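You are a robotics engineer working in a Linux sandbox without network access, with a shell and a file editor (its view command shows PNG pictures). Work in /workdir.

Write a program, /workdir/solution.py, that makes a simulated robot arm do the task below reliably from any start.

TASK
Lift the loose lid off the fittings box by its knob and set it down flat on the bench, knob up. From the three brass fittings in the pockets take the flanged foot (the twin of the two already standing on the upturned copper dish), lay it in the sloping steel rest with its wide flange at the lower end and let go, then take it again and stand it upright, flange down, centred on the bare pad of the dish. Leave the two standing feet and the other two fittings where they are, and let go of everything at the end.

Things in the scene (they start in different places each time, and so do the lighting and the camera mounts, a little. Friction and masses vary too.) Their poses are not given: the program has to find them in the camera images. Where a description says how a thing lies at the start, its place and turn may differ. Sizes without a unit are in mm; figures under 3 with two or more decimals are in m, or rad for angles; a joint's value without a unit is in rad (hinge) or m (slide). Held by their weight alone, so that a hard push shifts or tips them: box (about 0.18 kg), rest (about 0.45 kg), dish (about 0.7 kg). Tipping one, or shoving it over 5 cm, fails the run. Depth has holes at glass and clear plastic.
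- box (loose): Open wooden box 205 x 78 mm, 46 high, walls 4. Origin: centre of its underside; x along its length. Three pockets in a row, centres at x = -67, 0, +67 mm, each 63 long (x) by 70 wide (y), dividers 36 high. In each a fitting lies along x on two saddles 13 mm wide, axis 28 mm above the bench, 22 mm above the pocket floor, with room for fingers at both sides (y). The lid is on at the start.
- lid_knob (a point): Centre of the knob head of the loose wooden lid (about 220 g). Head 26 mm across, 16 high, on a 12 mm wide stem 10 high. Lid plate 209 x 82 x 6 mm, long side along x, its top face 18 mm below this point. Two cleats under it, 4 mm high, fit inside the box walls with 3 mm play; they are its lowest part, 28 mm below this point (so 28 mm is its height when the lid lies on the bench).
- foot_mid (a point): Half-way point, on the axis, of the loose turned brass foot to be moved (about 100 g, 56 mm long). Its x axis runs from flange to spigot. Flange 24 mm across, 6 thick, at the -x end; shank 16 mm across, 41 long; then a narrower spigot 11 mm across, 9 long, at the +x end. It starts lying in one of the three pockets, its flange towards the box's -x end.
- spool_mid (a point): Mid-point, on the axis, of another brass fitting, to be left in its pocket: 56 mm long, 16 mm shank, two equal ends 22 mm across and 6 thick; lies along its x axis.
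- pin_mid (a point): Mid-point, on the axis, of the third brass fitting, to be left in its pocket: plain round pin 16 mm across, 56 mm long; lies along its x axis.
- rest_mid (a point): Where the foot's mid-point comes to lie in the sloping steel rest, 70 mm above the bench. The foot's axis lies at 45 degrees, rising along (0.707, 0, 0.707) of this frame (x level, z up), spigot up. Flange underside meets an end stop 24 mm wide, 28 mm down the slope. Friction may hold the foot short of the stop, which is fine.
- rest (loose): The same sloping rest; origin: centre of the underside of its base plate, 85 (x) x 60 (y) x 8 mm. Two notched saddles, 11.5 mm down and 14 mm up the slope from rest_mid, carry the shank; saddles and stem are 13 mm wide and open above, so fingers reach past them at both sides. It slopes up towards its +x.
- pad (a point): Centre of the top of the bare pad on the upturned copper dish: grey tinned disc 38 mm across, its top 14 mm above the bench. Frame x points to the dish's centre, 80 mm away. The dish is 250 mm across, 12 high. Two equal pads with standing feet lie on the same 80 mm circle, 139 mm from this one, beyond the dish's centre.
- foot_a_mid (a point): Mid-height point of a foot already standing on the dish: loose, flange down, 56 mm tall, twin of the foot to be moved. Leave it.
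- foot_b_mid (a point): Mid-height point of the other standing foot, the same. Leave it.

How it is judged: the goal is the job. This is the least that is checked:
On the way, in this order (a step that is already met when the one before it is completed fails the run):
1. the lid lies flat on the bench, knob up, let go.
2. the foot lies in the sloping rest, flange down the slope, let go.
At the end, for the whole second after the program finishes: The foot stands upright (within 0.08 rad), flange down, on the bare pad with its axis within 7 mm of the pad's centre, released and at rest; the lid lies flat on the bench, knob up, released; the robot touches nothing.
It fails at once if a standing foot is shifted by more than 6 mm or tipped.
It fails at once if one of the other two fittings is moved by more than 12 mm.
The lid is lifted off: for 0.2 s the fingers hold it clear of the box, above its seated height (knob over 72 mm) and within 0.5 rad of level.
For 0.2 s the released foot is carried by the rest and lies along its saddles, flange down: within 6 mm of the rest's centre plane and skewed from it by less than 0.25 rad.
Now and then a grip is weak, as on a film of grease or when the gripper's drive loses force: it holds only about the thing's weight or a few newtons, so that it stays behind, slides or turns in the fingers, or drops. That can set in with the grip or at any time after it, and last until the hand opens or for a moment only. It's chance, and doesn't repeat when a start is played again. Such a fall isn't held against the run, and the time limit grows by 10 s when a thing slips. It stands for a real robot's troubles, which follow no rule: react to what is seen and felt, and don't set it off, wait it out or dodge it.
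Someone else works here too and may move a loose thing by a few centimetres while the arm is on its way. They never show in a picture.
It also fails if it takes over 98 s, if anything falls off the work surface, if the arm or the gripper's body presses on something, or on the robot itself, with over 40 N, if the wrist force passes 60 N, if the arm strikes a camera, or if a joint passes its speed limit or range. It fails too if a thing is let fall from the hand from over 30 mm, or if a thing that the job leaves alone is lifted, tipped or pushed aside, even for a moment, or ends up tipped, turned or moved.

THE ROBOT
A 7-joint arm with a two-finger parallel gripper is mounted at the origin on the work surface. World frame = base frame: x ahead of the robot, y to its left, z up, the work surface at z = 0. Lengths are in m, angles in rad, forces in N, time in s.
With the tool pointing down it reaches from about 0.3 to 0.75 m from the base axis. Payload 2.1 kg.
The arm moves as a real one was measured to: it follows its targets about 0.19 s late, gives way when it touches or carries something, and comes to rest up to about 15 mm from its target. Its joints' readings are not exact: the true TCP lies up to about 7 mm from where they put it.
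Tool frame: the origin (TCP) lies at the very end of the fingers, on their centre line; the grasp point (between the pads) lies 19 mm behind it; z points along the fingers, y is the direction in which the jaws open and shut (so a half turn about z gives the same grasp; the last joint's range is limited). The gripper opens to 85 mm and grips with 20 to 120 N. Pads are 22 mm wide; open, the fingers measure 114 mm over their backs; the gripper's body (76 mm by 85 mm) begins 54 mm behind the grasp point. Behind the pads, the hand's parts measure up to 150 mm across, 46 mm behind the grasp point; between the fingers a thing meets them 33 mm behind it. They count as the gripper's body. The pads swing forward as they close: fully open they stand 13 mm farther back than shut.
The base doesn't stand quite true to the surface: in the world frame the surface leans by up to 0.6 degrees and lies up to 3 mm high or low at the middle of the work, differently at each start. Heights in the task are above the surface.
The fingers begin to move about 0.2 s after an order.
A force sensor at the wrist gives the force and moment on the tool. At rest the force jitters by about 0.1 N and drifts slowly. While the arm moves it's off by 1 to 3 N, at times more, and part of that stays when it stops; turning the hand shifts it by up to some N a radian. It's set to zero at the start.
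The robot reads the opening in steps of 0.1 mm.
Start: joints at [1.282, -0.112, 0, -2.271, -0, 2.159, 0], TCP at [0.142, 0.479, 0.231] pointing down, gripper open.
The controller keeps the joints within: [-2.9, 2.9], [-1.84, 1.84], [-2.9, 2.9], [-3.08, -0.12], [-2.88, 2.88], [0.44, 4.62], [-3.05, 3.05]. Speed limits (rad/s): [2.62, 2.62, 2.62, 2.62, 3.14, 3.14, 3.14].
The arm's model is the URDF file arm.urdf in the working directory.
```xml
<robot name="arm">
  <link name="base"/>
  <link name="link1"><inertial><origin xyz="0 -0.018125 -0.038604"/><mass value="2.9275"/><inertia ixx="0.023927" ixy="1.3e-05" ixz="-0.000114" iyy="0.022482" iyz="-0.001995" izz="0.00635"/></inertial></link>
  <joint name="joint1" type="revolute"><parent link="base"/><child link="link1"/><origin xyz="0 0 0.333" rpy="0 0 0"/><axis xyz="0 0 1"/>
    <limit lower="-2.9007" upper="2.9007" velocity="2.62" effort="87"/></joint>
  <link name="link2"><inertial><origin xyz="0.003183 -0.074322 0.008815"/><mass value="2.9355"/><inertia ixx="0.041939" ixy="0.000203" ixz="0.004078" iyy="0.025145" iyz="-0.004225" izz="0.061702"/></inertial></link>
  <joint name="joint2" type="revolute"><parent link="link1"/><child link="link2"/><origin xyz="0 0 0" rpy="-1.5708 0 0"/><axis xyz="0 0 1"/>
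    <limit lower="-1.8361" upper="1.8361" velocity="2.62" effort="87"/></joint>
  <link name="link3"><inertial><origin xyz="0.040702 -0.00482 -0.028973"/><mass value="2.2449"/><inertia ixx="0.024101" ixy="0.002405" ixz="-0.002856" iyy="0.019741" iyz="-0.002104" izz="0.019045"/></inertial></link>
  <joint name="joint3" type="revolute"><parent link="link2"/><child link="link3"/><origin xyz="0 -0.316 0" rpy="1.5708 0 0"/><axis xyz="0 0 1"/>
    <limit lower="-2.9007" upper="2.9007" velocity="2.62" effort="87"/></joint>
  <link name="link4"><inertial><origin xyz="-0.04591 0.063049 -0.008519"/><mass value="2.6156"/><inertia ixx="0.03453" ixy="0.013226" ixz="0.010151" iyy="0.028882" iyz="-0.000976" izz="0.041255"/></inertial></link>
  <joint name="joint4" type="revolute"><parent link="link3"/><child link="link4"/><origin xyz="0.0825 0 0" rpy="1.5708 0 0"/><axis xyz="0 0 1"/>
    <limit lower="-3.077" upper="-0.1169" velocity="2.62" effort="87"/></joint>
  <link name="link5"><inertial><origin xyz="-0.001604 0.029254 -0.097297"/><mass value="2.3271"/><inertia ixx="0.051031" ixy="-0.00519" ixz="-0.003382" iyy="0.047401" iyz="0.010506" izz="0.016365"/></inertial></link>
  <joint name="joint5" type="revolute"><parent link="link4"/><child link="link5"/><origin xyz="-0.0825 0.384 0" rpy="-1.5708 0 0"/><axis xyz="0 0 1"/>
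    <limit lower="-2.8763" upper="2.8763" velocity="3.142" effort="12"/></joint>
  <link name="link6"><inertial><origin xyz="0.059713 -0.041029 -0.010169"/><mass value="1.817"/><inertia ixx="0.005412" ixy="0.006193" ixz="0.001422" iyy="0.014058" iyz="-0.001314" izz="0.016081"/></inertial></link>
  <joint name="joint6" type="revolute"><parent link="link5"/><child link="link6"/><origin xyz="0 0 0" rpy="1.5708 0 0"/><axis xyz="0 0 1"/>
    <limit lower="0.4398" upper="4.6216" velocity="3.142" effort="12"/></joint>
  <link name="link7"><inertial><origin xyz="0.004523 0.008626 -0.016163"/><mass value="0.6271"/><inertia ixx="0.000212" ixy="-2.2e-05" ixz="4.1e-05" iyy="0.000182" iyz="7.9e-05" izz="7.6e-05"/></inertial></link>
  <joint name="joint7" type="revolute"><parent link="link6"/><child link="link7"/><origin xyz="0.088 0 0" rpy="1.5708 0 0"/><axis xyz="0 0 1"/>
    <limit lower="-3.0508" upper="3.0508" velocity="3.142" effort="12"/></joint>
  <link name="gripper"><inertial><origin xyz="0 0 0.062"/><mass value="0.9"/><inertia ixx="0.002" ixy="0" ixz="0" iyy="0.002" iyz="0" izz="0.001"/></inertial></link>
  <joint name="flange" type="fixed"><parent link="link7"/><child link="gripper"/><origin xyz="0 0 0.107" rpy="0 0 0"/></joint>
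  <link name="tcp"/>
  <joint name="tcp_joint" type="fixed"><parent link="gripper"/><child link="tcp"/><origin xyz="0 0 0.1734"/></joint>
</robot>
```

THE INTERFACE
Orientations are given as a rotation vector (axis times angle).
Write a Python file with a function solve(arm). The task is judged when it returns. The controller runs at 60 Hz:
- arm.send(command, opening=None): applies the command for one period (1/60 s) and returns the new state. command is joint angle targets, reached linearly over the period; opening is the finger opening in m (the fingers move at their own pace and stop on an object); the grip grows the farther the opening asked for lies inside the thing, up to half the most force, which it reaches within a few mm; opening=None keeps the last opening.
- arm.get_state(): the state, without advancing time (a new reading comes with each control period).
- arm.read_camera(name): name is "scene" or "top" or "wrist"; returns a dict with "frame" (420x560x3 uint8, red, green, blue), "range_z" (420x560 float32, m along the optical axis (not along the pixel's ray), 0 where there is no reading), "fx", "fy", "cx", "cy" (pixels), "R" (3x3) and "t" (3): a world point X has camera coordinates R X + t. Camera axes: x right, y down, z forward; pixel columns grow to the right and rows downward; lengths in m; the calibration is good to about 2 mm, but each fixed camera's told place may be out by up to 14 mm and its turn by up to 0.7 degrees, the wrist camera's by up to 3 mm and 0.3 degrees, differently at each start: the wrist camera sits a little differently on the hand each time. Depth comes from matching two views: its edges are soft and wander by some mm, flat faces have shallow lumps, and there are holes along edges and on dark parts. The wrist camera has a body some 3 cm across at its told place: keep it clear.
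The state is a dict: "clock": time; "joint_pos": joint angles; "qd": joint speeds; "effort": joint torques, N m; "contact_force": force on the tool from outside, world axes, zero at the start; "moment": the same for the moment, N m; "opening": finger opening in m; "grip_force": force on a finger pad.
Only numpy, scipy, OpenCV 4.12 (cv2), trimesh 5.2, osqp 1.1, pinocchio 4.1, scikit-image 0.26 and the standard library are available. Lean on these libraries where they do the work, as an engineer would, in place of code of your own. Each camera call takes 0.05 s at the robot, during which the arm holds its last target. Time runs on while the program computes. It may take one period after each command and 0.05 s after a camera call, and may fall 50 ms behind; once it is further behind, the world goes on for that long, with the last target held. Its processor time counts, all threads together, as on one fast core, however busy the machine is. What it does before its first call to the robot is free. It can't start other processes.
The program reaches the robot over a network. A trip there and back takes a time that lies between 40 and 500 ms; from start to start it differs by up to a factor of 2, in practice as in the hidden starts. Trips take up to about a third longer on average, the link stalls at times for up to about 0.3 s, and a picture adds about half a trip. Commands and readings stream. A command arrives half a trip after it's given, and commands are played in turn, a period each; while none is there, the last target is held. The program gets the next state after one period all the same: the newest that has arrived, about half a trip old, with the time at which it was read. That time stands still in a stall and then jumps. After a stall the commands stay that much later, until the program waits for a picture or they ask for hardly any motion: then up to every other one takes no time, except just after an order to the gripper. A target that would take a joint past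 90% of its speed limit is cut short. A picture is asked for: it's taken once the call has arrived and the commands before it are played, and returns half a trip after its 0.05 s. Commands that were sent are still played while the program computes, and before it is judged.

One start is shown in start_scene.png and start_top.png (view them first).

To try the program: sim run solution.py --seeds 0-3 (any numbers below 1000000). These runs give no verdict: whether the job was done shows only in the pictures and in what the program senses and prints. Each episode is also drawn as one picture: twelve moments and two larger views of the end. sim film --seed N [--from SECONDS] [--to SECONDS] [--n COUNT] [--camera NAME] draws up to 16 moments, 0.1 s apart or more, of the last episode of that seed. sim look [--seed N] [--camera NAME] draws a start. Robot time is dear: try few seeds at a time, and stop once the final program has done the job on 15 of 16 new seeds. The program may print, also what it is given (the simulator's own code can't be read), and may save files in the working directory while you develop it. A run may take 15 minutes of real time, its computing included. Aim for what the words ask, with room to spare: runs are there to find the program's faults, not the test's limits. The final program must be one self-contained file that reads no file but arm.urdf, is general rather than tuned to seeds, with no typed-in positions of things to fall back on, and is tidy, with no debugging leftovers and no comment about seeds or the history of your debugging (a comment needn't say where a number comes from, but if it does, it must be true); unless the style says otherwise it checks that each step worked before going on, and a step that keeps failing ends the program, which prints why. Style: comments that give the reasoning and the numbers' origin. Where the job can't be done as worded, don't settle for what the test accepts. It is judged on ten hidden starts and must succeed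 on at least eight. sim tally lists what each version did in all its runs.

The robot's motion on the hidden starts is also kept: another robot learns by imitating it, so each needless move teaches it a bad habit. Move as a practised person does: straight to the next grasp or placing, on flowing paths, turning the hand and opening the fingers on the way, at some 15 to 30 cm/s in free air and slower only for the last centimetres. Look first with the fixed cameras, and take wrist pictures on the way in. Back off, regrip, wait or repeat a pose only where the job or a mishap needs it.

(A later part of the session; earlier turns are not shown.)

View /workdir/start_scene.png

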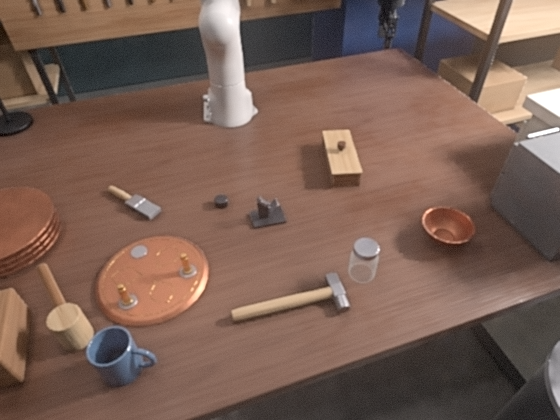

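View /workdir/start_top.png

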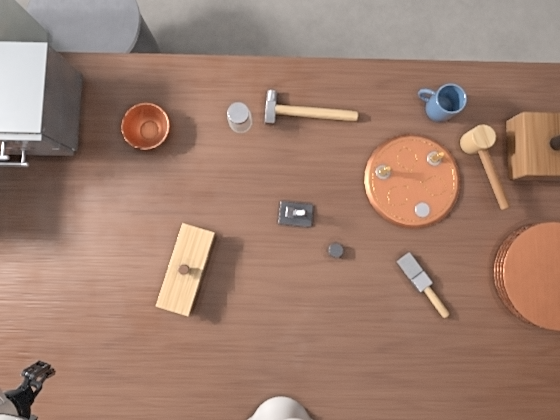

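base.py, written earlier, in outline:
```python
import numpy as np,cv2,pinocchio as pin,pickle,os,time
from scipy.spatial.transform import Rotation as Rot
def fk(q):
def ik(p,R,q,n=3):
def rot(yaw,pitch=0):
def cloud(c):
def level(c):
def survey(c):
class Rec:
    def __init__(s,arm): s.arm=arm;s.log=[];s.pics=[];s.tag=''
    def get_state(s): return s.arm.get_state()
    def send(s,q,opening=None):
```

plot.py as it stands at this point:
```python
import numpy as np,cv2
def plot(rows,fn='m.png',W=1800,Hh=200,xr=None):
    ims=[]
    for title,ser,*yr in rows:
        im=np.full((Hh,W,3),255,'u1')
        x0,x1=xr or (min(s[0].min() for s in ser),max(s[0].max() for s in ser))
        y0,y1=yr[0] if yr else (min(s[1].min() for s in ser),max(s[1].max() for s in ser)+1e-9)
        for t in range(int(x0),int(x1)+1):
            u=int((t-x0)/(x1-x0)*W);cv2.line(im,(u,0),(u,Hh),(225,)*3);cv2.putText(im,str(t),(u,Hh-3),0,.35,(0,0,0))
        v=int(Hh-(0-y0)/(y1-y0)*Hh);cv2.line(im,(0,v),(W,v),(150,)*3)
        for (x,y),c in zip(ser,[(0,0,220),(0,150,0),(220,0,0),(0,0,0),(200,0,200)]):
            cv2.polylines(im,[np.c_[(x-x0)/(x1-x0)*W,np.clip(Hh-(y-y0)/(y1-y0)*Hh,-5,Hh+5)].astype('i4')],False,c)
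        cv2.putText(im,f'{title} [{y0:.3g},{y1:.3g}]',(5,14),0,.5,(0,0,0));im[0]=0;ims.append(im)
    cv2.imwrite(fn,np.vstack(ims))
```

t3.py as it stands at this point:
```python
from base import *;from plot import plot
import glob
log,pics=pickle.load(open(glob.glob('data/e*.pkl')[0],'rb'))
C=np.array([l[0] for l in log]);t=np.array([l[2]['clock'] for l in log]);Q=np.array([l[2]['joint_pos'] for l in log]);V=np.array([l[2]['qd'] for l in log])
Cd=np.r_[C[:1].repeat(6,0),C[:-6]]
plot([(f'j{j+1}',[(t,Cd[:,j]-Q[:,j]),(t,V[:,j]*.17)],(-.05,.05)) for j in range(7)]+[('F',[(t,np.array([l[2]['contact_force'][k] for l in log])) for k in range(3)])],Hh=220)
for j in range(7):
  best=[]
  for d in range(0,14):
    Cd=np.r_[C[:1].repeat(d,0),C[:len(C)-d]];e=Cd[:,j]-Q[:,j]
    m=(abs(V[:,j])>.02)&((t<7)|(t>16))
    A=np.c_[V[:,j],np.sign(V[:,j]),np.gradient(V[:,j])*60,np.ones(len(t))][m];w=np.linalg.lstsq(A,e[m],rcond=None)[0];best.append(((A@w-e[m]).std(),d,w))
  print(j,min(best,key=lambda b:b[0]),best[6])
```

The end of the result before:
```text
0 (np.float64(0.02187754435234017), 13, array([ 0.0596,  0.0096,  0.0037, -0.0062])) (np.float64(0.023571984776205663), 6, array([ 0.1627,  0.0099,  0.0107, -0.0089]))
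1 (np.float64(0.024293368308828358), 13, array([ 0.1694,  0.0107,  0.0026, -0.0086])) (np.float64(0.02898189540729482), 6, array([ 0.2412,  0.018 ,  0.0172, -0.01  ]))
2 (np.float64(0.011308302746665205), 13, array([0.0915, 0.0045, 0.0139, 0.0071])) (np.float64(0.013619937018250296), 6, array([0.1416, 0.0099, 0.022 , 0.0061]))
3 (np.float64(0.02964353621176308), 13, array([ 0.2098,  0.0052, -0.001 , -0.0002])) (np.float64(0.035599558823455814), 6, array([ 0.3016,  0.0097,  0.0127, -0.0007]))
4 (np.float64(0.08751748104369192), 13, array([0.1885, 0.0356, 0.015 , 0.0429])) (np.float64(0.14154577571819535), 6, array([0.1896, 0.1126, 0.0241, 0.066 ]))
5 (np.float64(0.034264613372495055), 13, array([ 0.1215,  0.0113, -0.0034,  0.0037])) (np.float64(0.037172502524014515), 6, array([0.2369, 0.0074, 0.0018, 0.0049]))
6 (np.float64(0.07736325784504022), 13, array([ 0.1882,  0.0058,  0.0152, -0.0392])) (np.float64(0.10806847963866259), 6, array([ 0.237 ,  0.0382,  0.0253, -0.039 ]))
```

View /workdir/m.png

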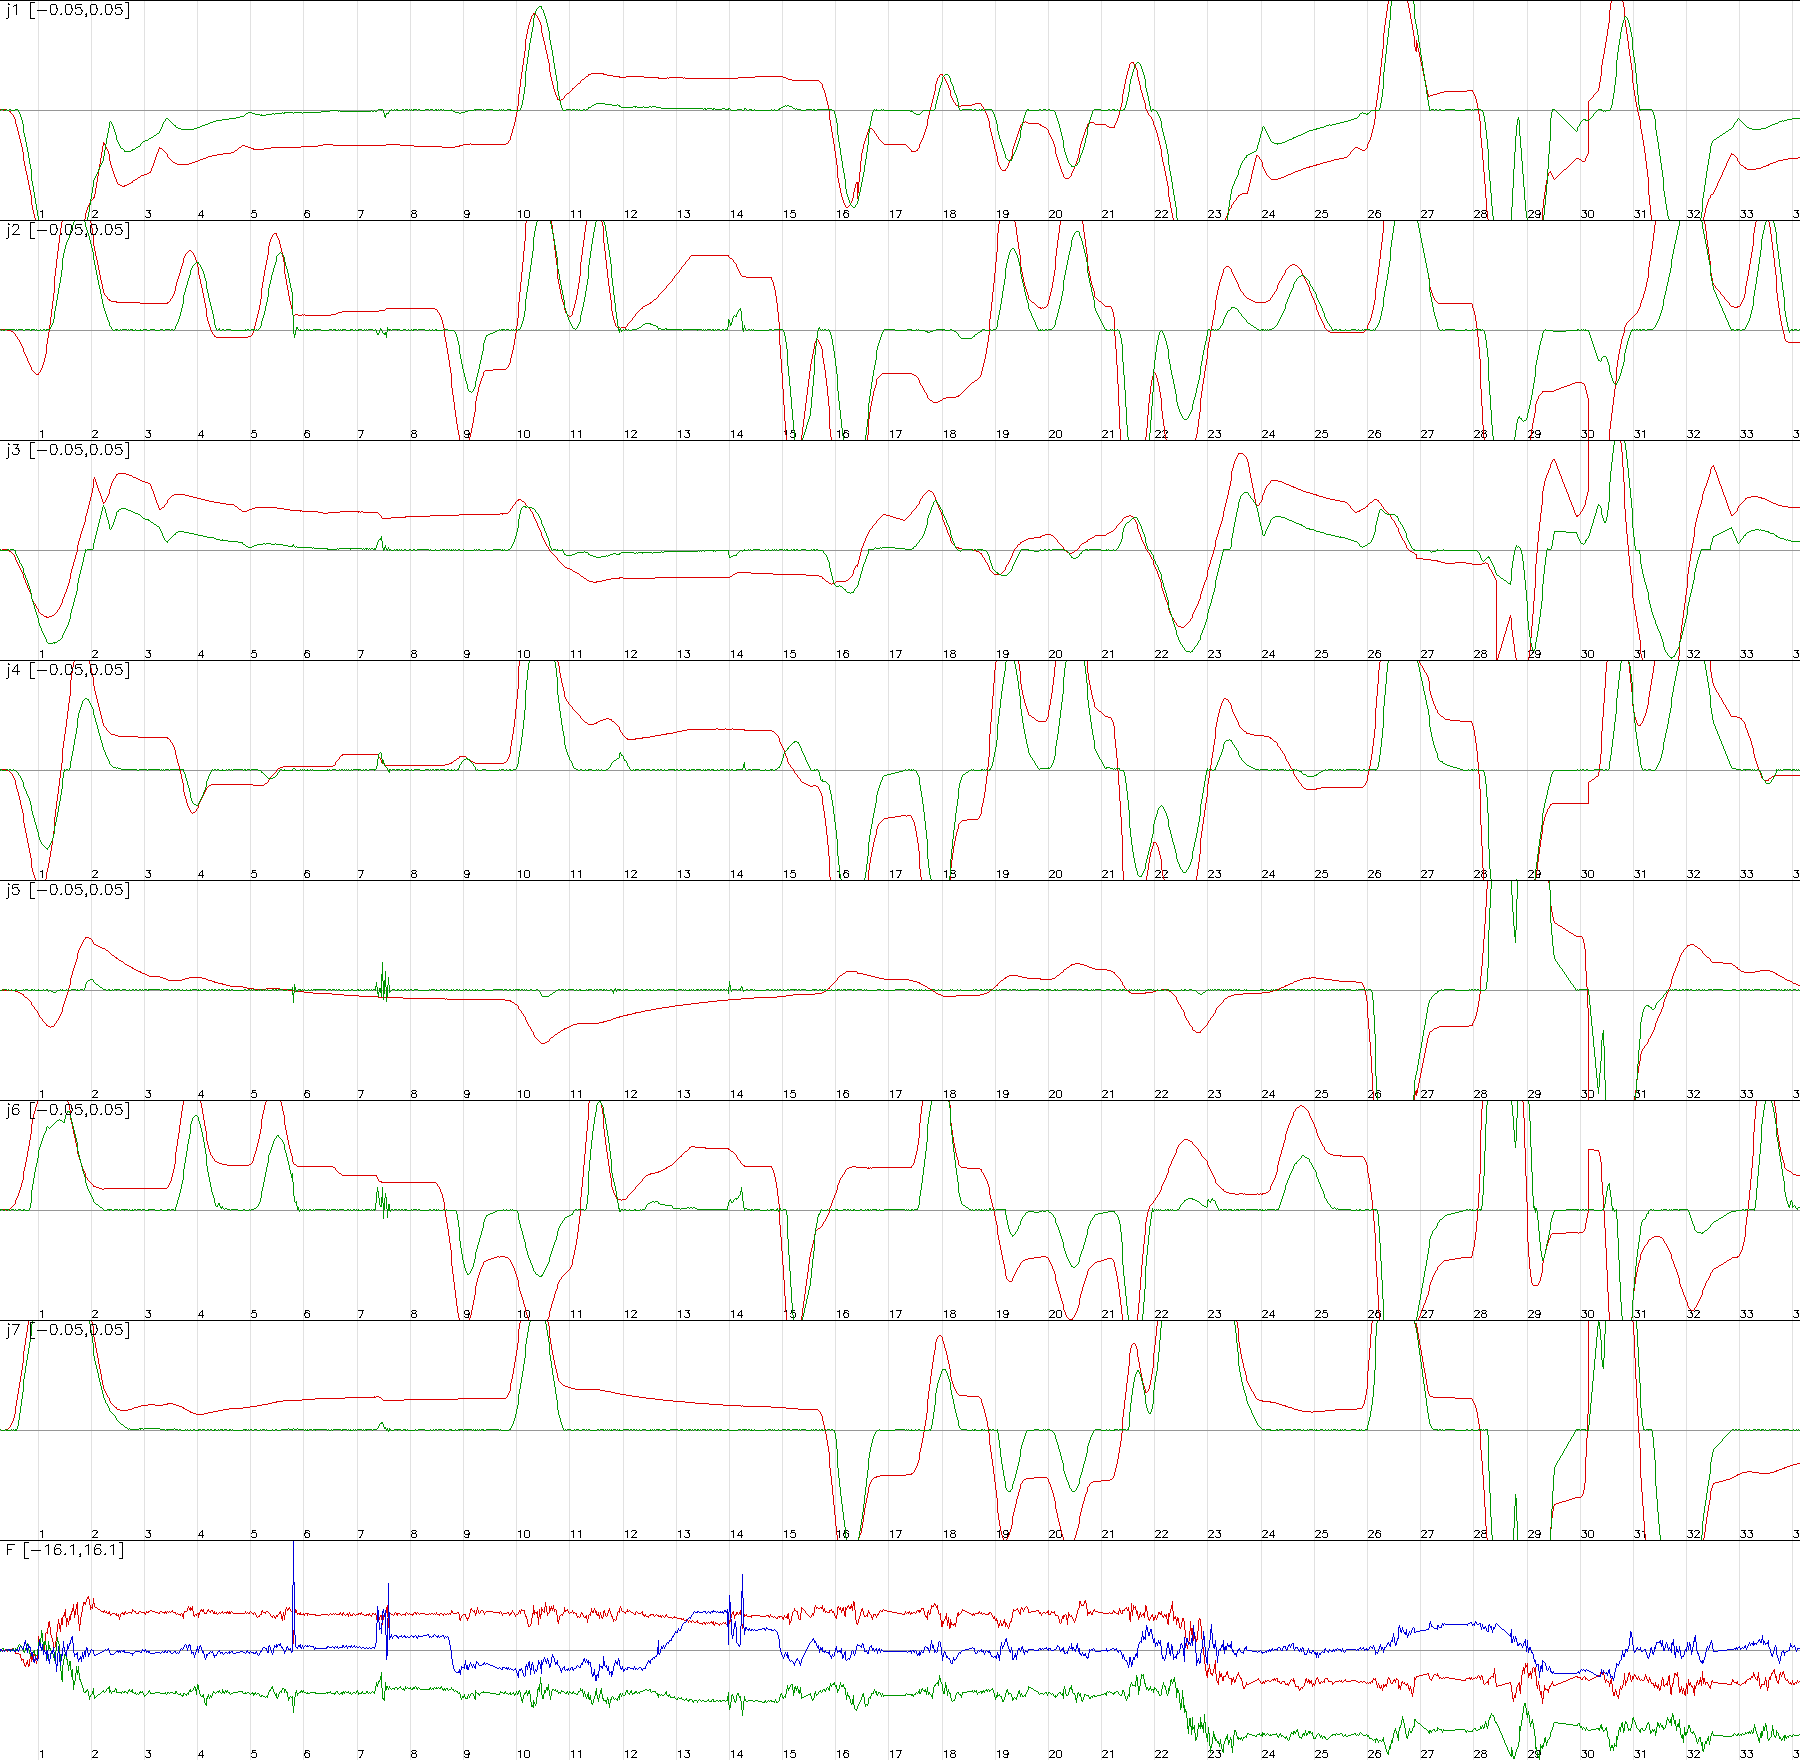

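```bash
cd /workdir; cat > t4.py <<'E'
from base import *;from plot import plot
import glob
log,pics=pickle.load(open(glob.glob('data/e*.pkl')[0],'rb'))
C=np.array([l[0] for l in log]);g=lambda k:np.array([l[2][k] for l in log]);t=g('clock');Q=g('joint_pos');V=g('qd');E=g('effort')
G=np.array([pin.computeGeneralizedGravity(M,D,q).copy() for q in Q])
Cd=np.r_[C[:1].repeat(7,0),C[:-7]]
Kq=np.diag([40,30,50,25,35,25,10]);Kd=np.diag([4,6,5,5,3,2,1])
def tau(kx):
    o=[]
    for c,q,v in zip(Cd,Q,V):
        J=pin.computeFrameJacobian(M,D,q,M.getFrameId('gripper'),pin.LOCAL_WORLD_ALIGNED)
        o.append((J.T@np.diag([kx]*3+[15]*3)@J+Kq)@(c-q)-(J.T@np.diag([37]*3+[2]*3)@J+Kd)@v)
    return np.array(o)
T=tau(400)
plot([(f'j{j+1}',[(t,(E-G)[:,j]),(t,np.tanh(V[:,j]*50)*.5),(t,T[:,j])],(-4,4) if j<4 else (-1.5,1.5)) for j in range(7)],Hh=240,xr=(0,28))
print(np.c_[t,np.arange(len(t))/60-t][np.r_[False,abs(np.diff(t)-1/60)>.012]].T)
E
python3 t4.py
```

View /workdir/m.png

```text
[[ 2.2333  3.2917  4.8417  6.4     8.35    9.6583 14.6667 15.525  16.4    16.4    16.4    16.4    16.4917 17.3    18.55   19.8083 21.0667 23.9167 25.775
  26.9167 26.9167 26.9167 26.9167 26.9167 26.9167 26.9167 26.9167 26.9167 26.9167 26.9167 26.9167 27.1417 27.8333 28.4167 28.4167 28.4167 28.4167 28.4167
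  28.4167 28.4167 28.4167 28.4167 28.4167 28.4167 28.4167 28.4167 28.4167 28.4167 28.6833 29.925  30.15   30.15   30.15   30.15   30.15   30.15   30.15
  30.15   30.15   30.15   30.3417 32.85  ]
 [-0.4333 -0.5917 -0.7417 -0.9    -1.05   -1.2583 -1.4167 -1.575  -1.55   -1.5333 -1.5167 -1.5    -1.575  -1.95   -2.1    -2.2583 -2.4167 -2.5667 -2.725
  -2.7    -2.6834 -2.6667 -2.65   -2.6334 -2.6167 -2.6    -2.5834 -2.5667 -2.55   -2.5334 -2.5167 -2.725  -3.0833 -3.0667 -3.05   -3.0334 -3.0167 -3.
  -2.9834 -2.9667 -2.95   -2.9334 -2.9167 -2.9    -2.8834 -2.8667 -2.85   -2.8334 -3.0833 -3.475  -3.45   -3.4333 -3.4167 -3.4    -3.3833 -3.3667 -3.35
  -3.3333 -3.3167 -3.3    -3.475  -3.8   ]]
```

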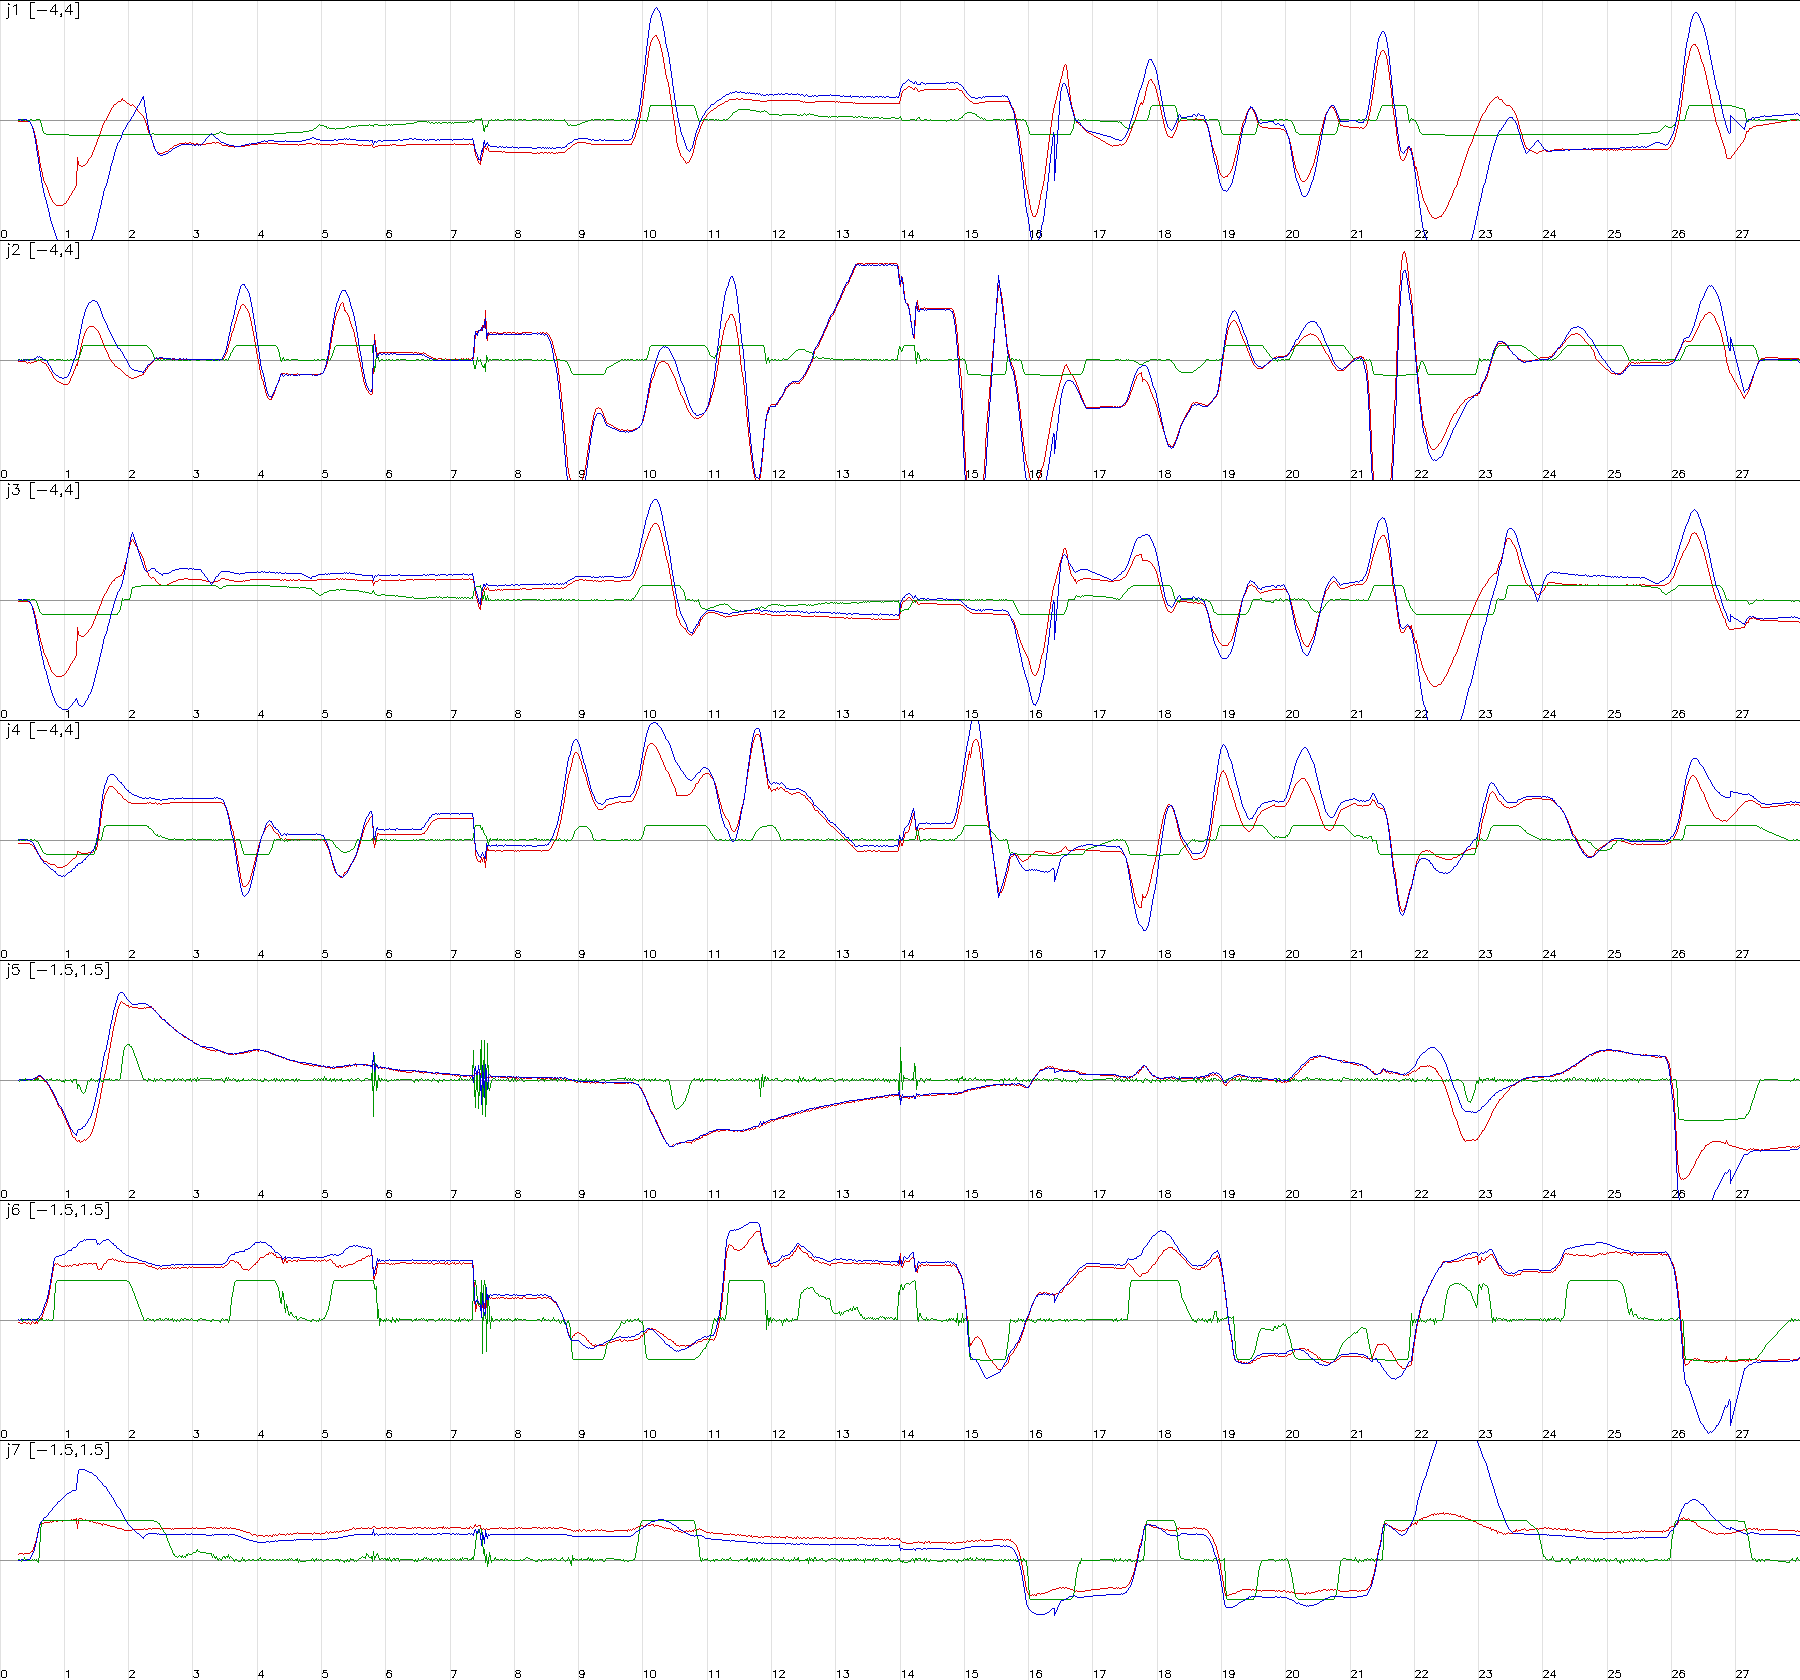

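```bash
cd /workdir; cat > t5.py <<'E'
from base import *;from plot import plot
import glob,sys
from scipy.signal import savgol_filter
log,pics=pickle.load(open(sys.argv[1],'rb'))
C=np.array([l[0] for l in log]);g=lambda k:np.array([l[2][k] for l in log]);t=g('clock');Q=g('joint_pos');V=g('qd');E=g('effort')
A=savgol_filter(V,7,2,deriv=1,axis=0)*60
R=np.array([e-pin.rnea(M,D,q,v,a) for q,v,a,e in zip(Q,V,A,E)])
G=np.array([pin.computeGeneralizedGravity(M,D,q).copy() for q in Q])
good=(np.convolve(abs(np.diff(t,prepend=0)-1/60)>.003,np.ones(9),'same')==0)&(g('grip_force')<.1)
ims=[]
for j in range(7):
    m=good&(abs(V[:,j])>.015)
    X=np.c_[np.sign(V[:,j]),np.ones(len(t)),V[:,j],A[:,j]][m];w=np.linalg.lstsq(X,R[m,j],rcond=None)[0]
    print(j+1,m.sum(),w,(X@w-R[m,j]).std(),abs(G[m,j]).mean())
    im=np.full((400,450,3),255,'u1');cv2.line(im,(0,200),(450,200),(0,0,0));cv2.line(im,(225,0),(225,400),(0,0,0))
    for v,r,gg in zip(V[good,j],(R[:,j]-w[3]*A[:,j])[good],abs(G[good,j])): cv2.circle(im,(int(225+np.sign(v)*np.sqrt(abs(v))*200),int(200-r*80)),1,(200,0,int(255*(gg-abs(G[:,j]).min())/(np.ptp(abs(G[:,j]))+1e-6))))
    ims.append(im)
ims.append(im*0);cv2.imwrite('m.png',np.vstack([np.hstack(ims[:4]),np.hstack(ims[4:])]))
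# delay/damping check
Kq=np.diag([40,30,50,25,35,25,10]);Kd=np.diag([4,6,5,5,3,2,1])
Js=[pin.computeFrameJacobian(M,D,q,M.getFrameId('gripper'),pin.LOCAL_WORLD_ALIGNED).copy() for q in Q]
m=good&(t<16)
for d in range(3,10):
    Cd=np.r_[C[:1].repeat(d,0),C[:-d]]
    a=np.array([(J.T@np.diag([400]*3+[15]*3)@J+Kq)@(c-q) for J,c,q in zip(Js,Cd,Q)]);b=np.array([-(J.T@np.diag([37]*3+[2]*3)@J+Kd)@v for J,v in zip(Js,V)])
    X=np.c_[a[m].ravel(),b[m].ravel()];y=(E-G)[m].ravel();w=np.linalg.lstsq(X,y,rcond=None)[0];print(d,w,(X@w-y).std())
E
python3 t5.py data/e*.pkl
```

View /workdir/m.png

```text
1 802 [ 0.7101 -0.2195  0.5554  0.2811] 0.12687574855744674 2.5510985620961175e-16
2 656 [ 1.0263 -0.8263  0.3983  0.2327] 0.15571854928879988 32.35747314969372
3 819 [ 0.6148 -0.095   1.091   0.1309] 0.12454507288710032 0.1291643895144375
4 662 [0.8603 0.4408 0.0357 0.1183] 0.09750283542777888 20.5327100613037
5 170 [0.8815 0.0458 0.0769 0.085 ] 0.07922859333211954 0.45146407637029595
6 609 [0.5923 0.1618 0.0155 0.0359] 0.04469044407530334 2.242159866848091
7 568 [0.404  0.0195 0.014  0.0405] 0.03698789413372183 0.003498587077333111
3 [0.536  0.8974] 0.3606776635442202
4 [0.611  0.9549] 0.3090319188855883
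5 [0.6947 1.0031] 0.25285714248826896
6 [0.7851 1.0345] 0.19590933286835757
7 [0.8778 1.0395] 0.15106621140321128
8 [0.9652 1.0078] 0.14801823284555227
9 [1.0376 0.9311] 0.19981400733912574
```

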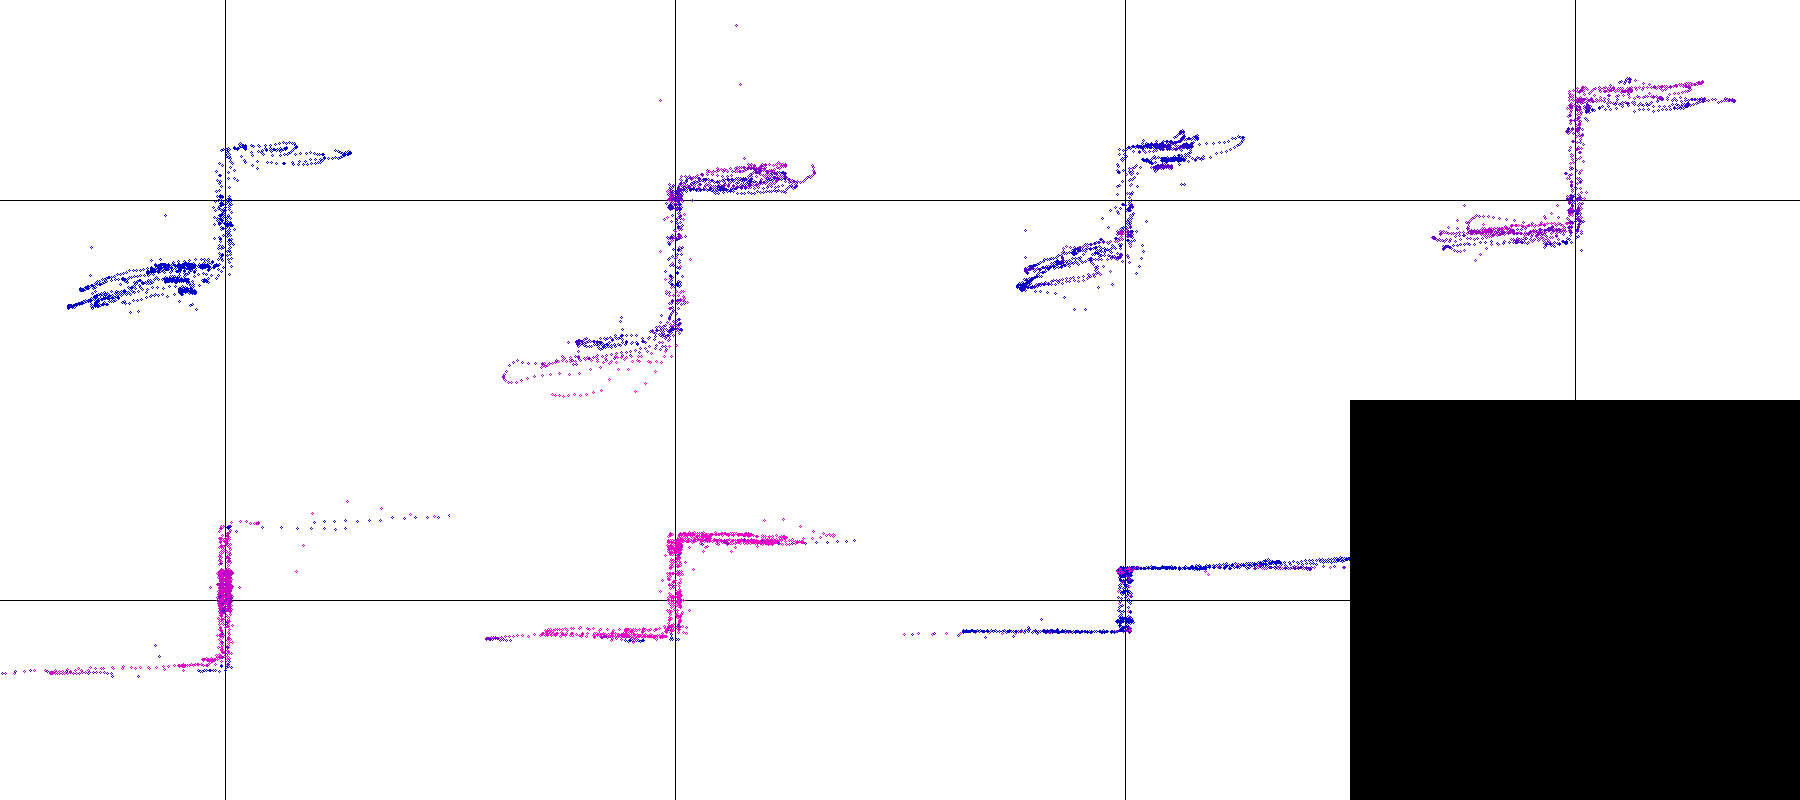

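```bash
cd /workdir; cat > t6.py <<'E'
from base import *
import glob
log,pics=pickle.load(open(glob.glob('data/e*.pkl')[0],'rb'))
o=[]
for i,(u,v) in((16,(290,215)),(17,(295,190)),(18,(280,250)),(13,(275,230))):
    c=pics[i];P,H,w=level(c);print(w)
    h=cv2.applyColorMap(np.clip(np.nan_to_num(H+.005)/.085*255,0,255).astype('u1'),cv2.COLORMAP_TURBO);h[c['range_z']==0]=0
    o.append(np.vstack([cv2.resize(im[v-90:v+90,u-60:u+60],None,fx=4,fy=4,interpolation=cv2.INTER_CUBIC) for im in(c['frame'][...,::-1],h)]))
cv2.imwrite('m.png',np.hstack(o))
for i in (2,3,4,9,10,12,13,14,15,16,17,18,19,20):
    c=pics[i];P,H,w=level(c);p,R=fk(c['state']['joint_pos']);cam=-c['R'].T@c['t']
    print(i,w,'z at tcp',w@[p[0],p[1],1],R.T@(cam-p),np.nanstd(H[abs(H)<.004]))
    if i<5:
        m=(H>.066)&(H<.078)&(c['range_z']>.1)&(np.hypot(P[...,0]-.44,P[...,1]-.29)<.03);print('  knob',P[m].mean(0),np.median(H[m]))
E
python3 t6.py
```

View /workdir/m.png

```text
[ 0.0024 -0.0034  0.0059]
[-0.0022  0.0034  0.0097]
[ 0.0064 -0.0102  0.0016]
[ 0.0213  0.036  -0.0053]
2 [ 0.0142 -0.0033  0.0044] z at tcp 0.009697653372652094 [-0.0794  0.0027 -0.1446] 0.0007390683412938128
  knob [0.4348 0.2836 0.0854] 0.07714005453616082
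3 [ 0.0141 -0.0032  0.0044] z at tcp 0.00966488441997927 [-0.0767  0.0024 -0.1434] 0.0007380791071799249
  knob [0.4352 0.2839 0.0856] 0.07715576616922987
4 [ 0.0137 -0.0023  0.0042] z at tcp 0.009478180732154983 [-0.0767  0.0023 -0.1434] 0.0007009306809353362
  knob [0.4339 0.285  0.085 ] 0.07711096314635611
9 [ 0.0363 -0.0141  0.0027] z at tcp 0.012801589698970554 [-0.0766  0.0022 -0.1291] 0.0016366092769339855
10 [0.0179 0.0135 0.0003] z at tcp 0.012157864057859562 [-0.0765  0.0025 -0.1434] 0.001955333010407981
12 [ 0.0343  0.0107 -0.0049] z at tcp 0.011080887540246305 [-0.0769  0.0024 -0.1426] 0.001548995818918023
13 [ 0.0213  0.036  -0.0053] z at tcp 0.014378733984766297 [-0.0769  0.0024 -0.1437] 0.0014990890283630343
14 [-0.0052  0.0124  0.0107] z at tcp 0.011594830624269836 [-0.0769  0.0024 -0.1435] 0.002169413193707407
15 [ 0.0023 -0.0044  0.006 ] z at tcp 0.007528107244764513 [-0.076   0.0021 -0.1435] 0.0007639063717792177
16 [ 0.0024 -0.0034  0.0059] z at tcp 0.007438019495440343 [-0.0767  0.0023 -0.1434] 0.0007316870674044305
17 [-0.0022  0.0034  0.0097] z at tcp 0.00837814520415153 [-0.0768  0.0023 -0.1434] 0.0007535539373276379
18 [ 0.0064 -0.0102  0.0016] z at tcp 0.005802794863365843 [-0.0768  0.0024 -0.1432] 0.000723649991849947
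19 [ 0.0283 -0.0336 -0.0114] z at tcp 0.013603351110554985 [-0.0757  0.0024 -0.1431] 0.0021250773140713886
20 [ 0.0386 -0.0374 -0.0176] z at tcp 0.013456045564933235 [-0.0767  0.0023 -0.1434] 0.0021580681547347475
```

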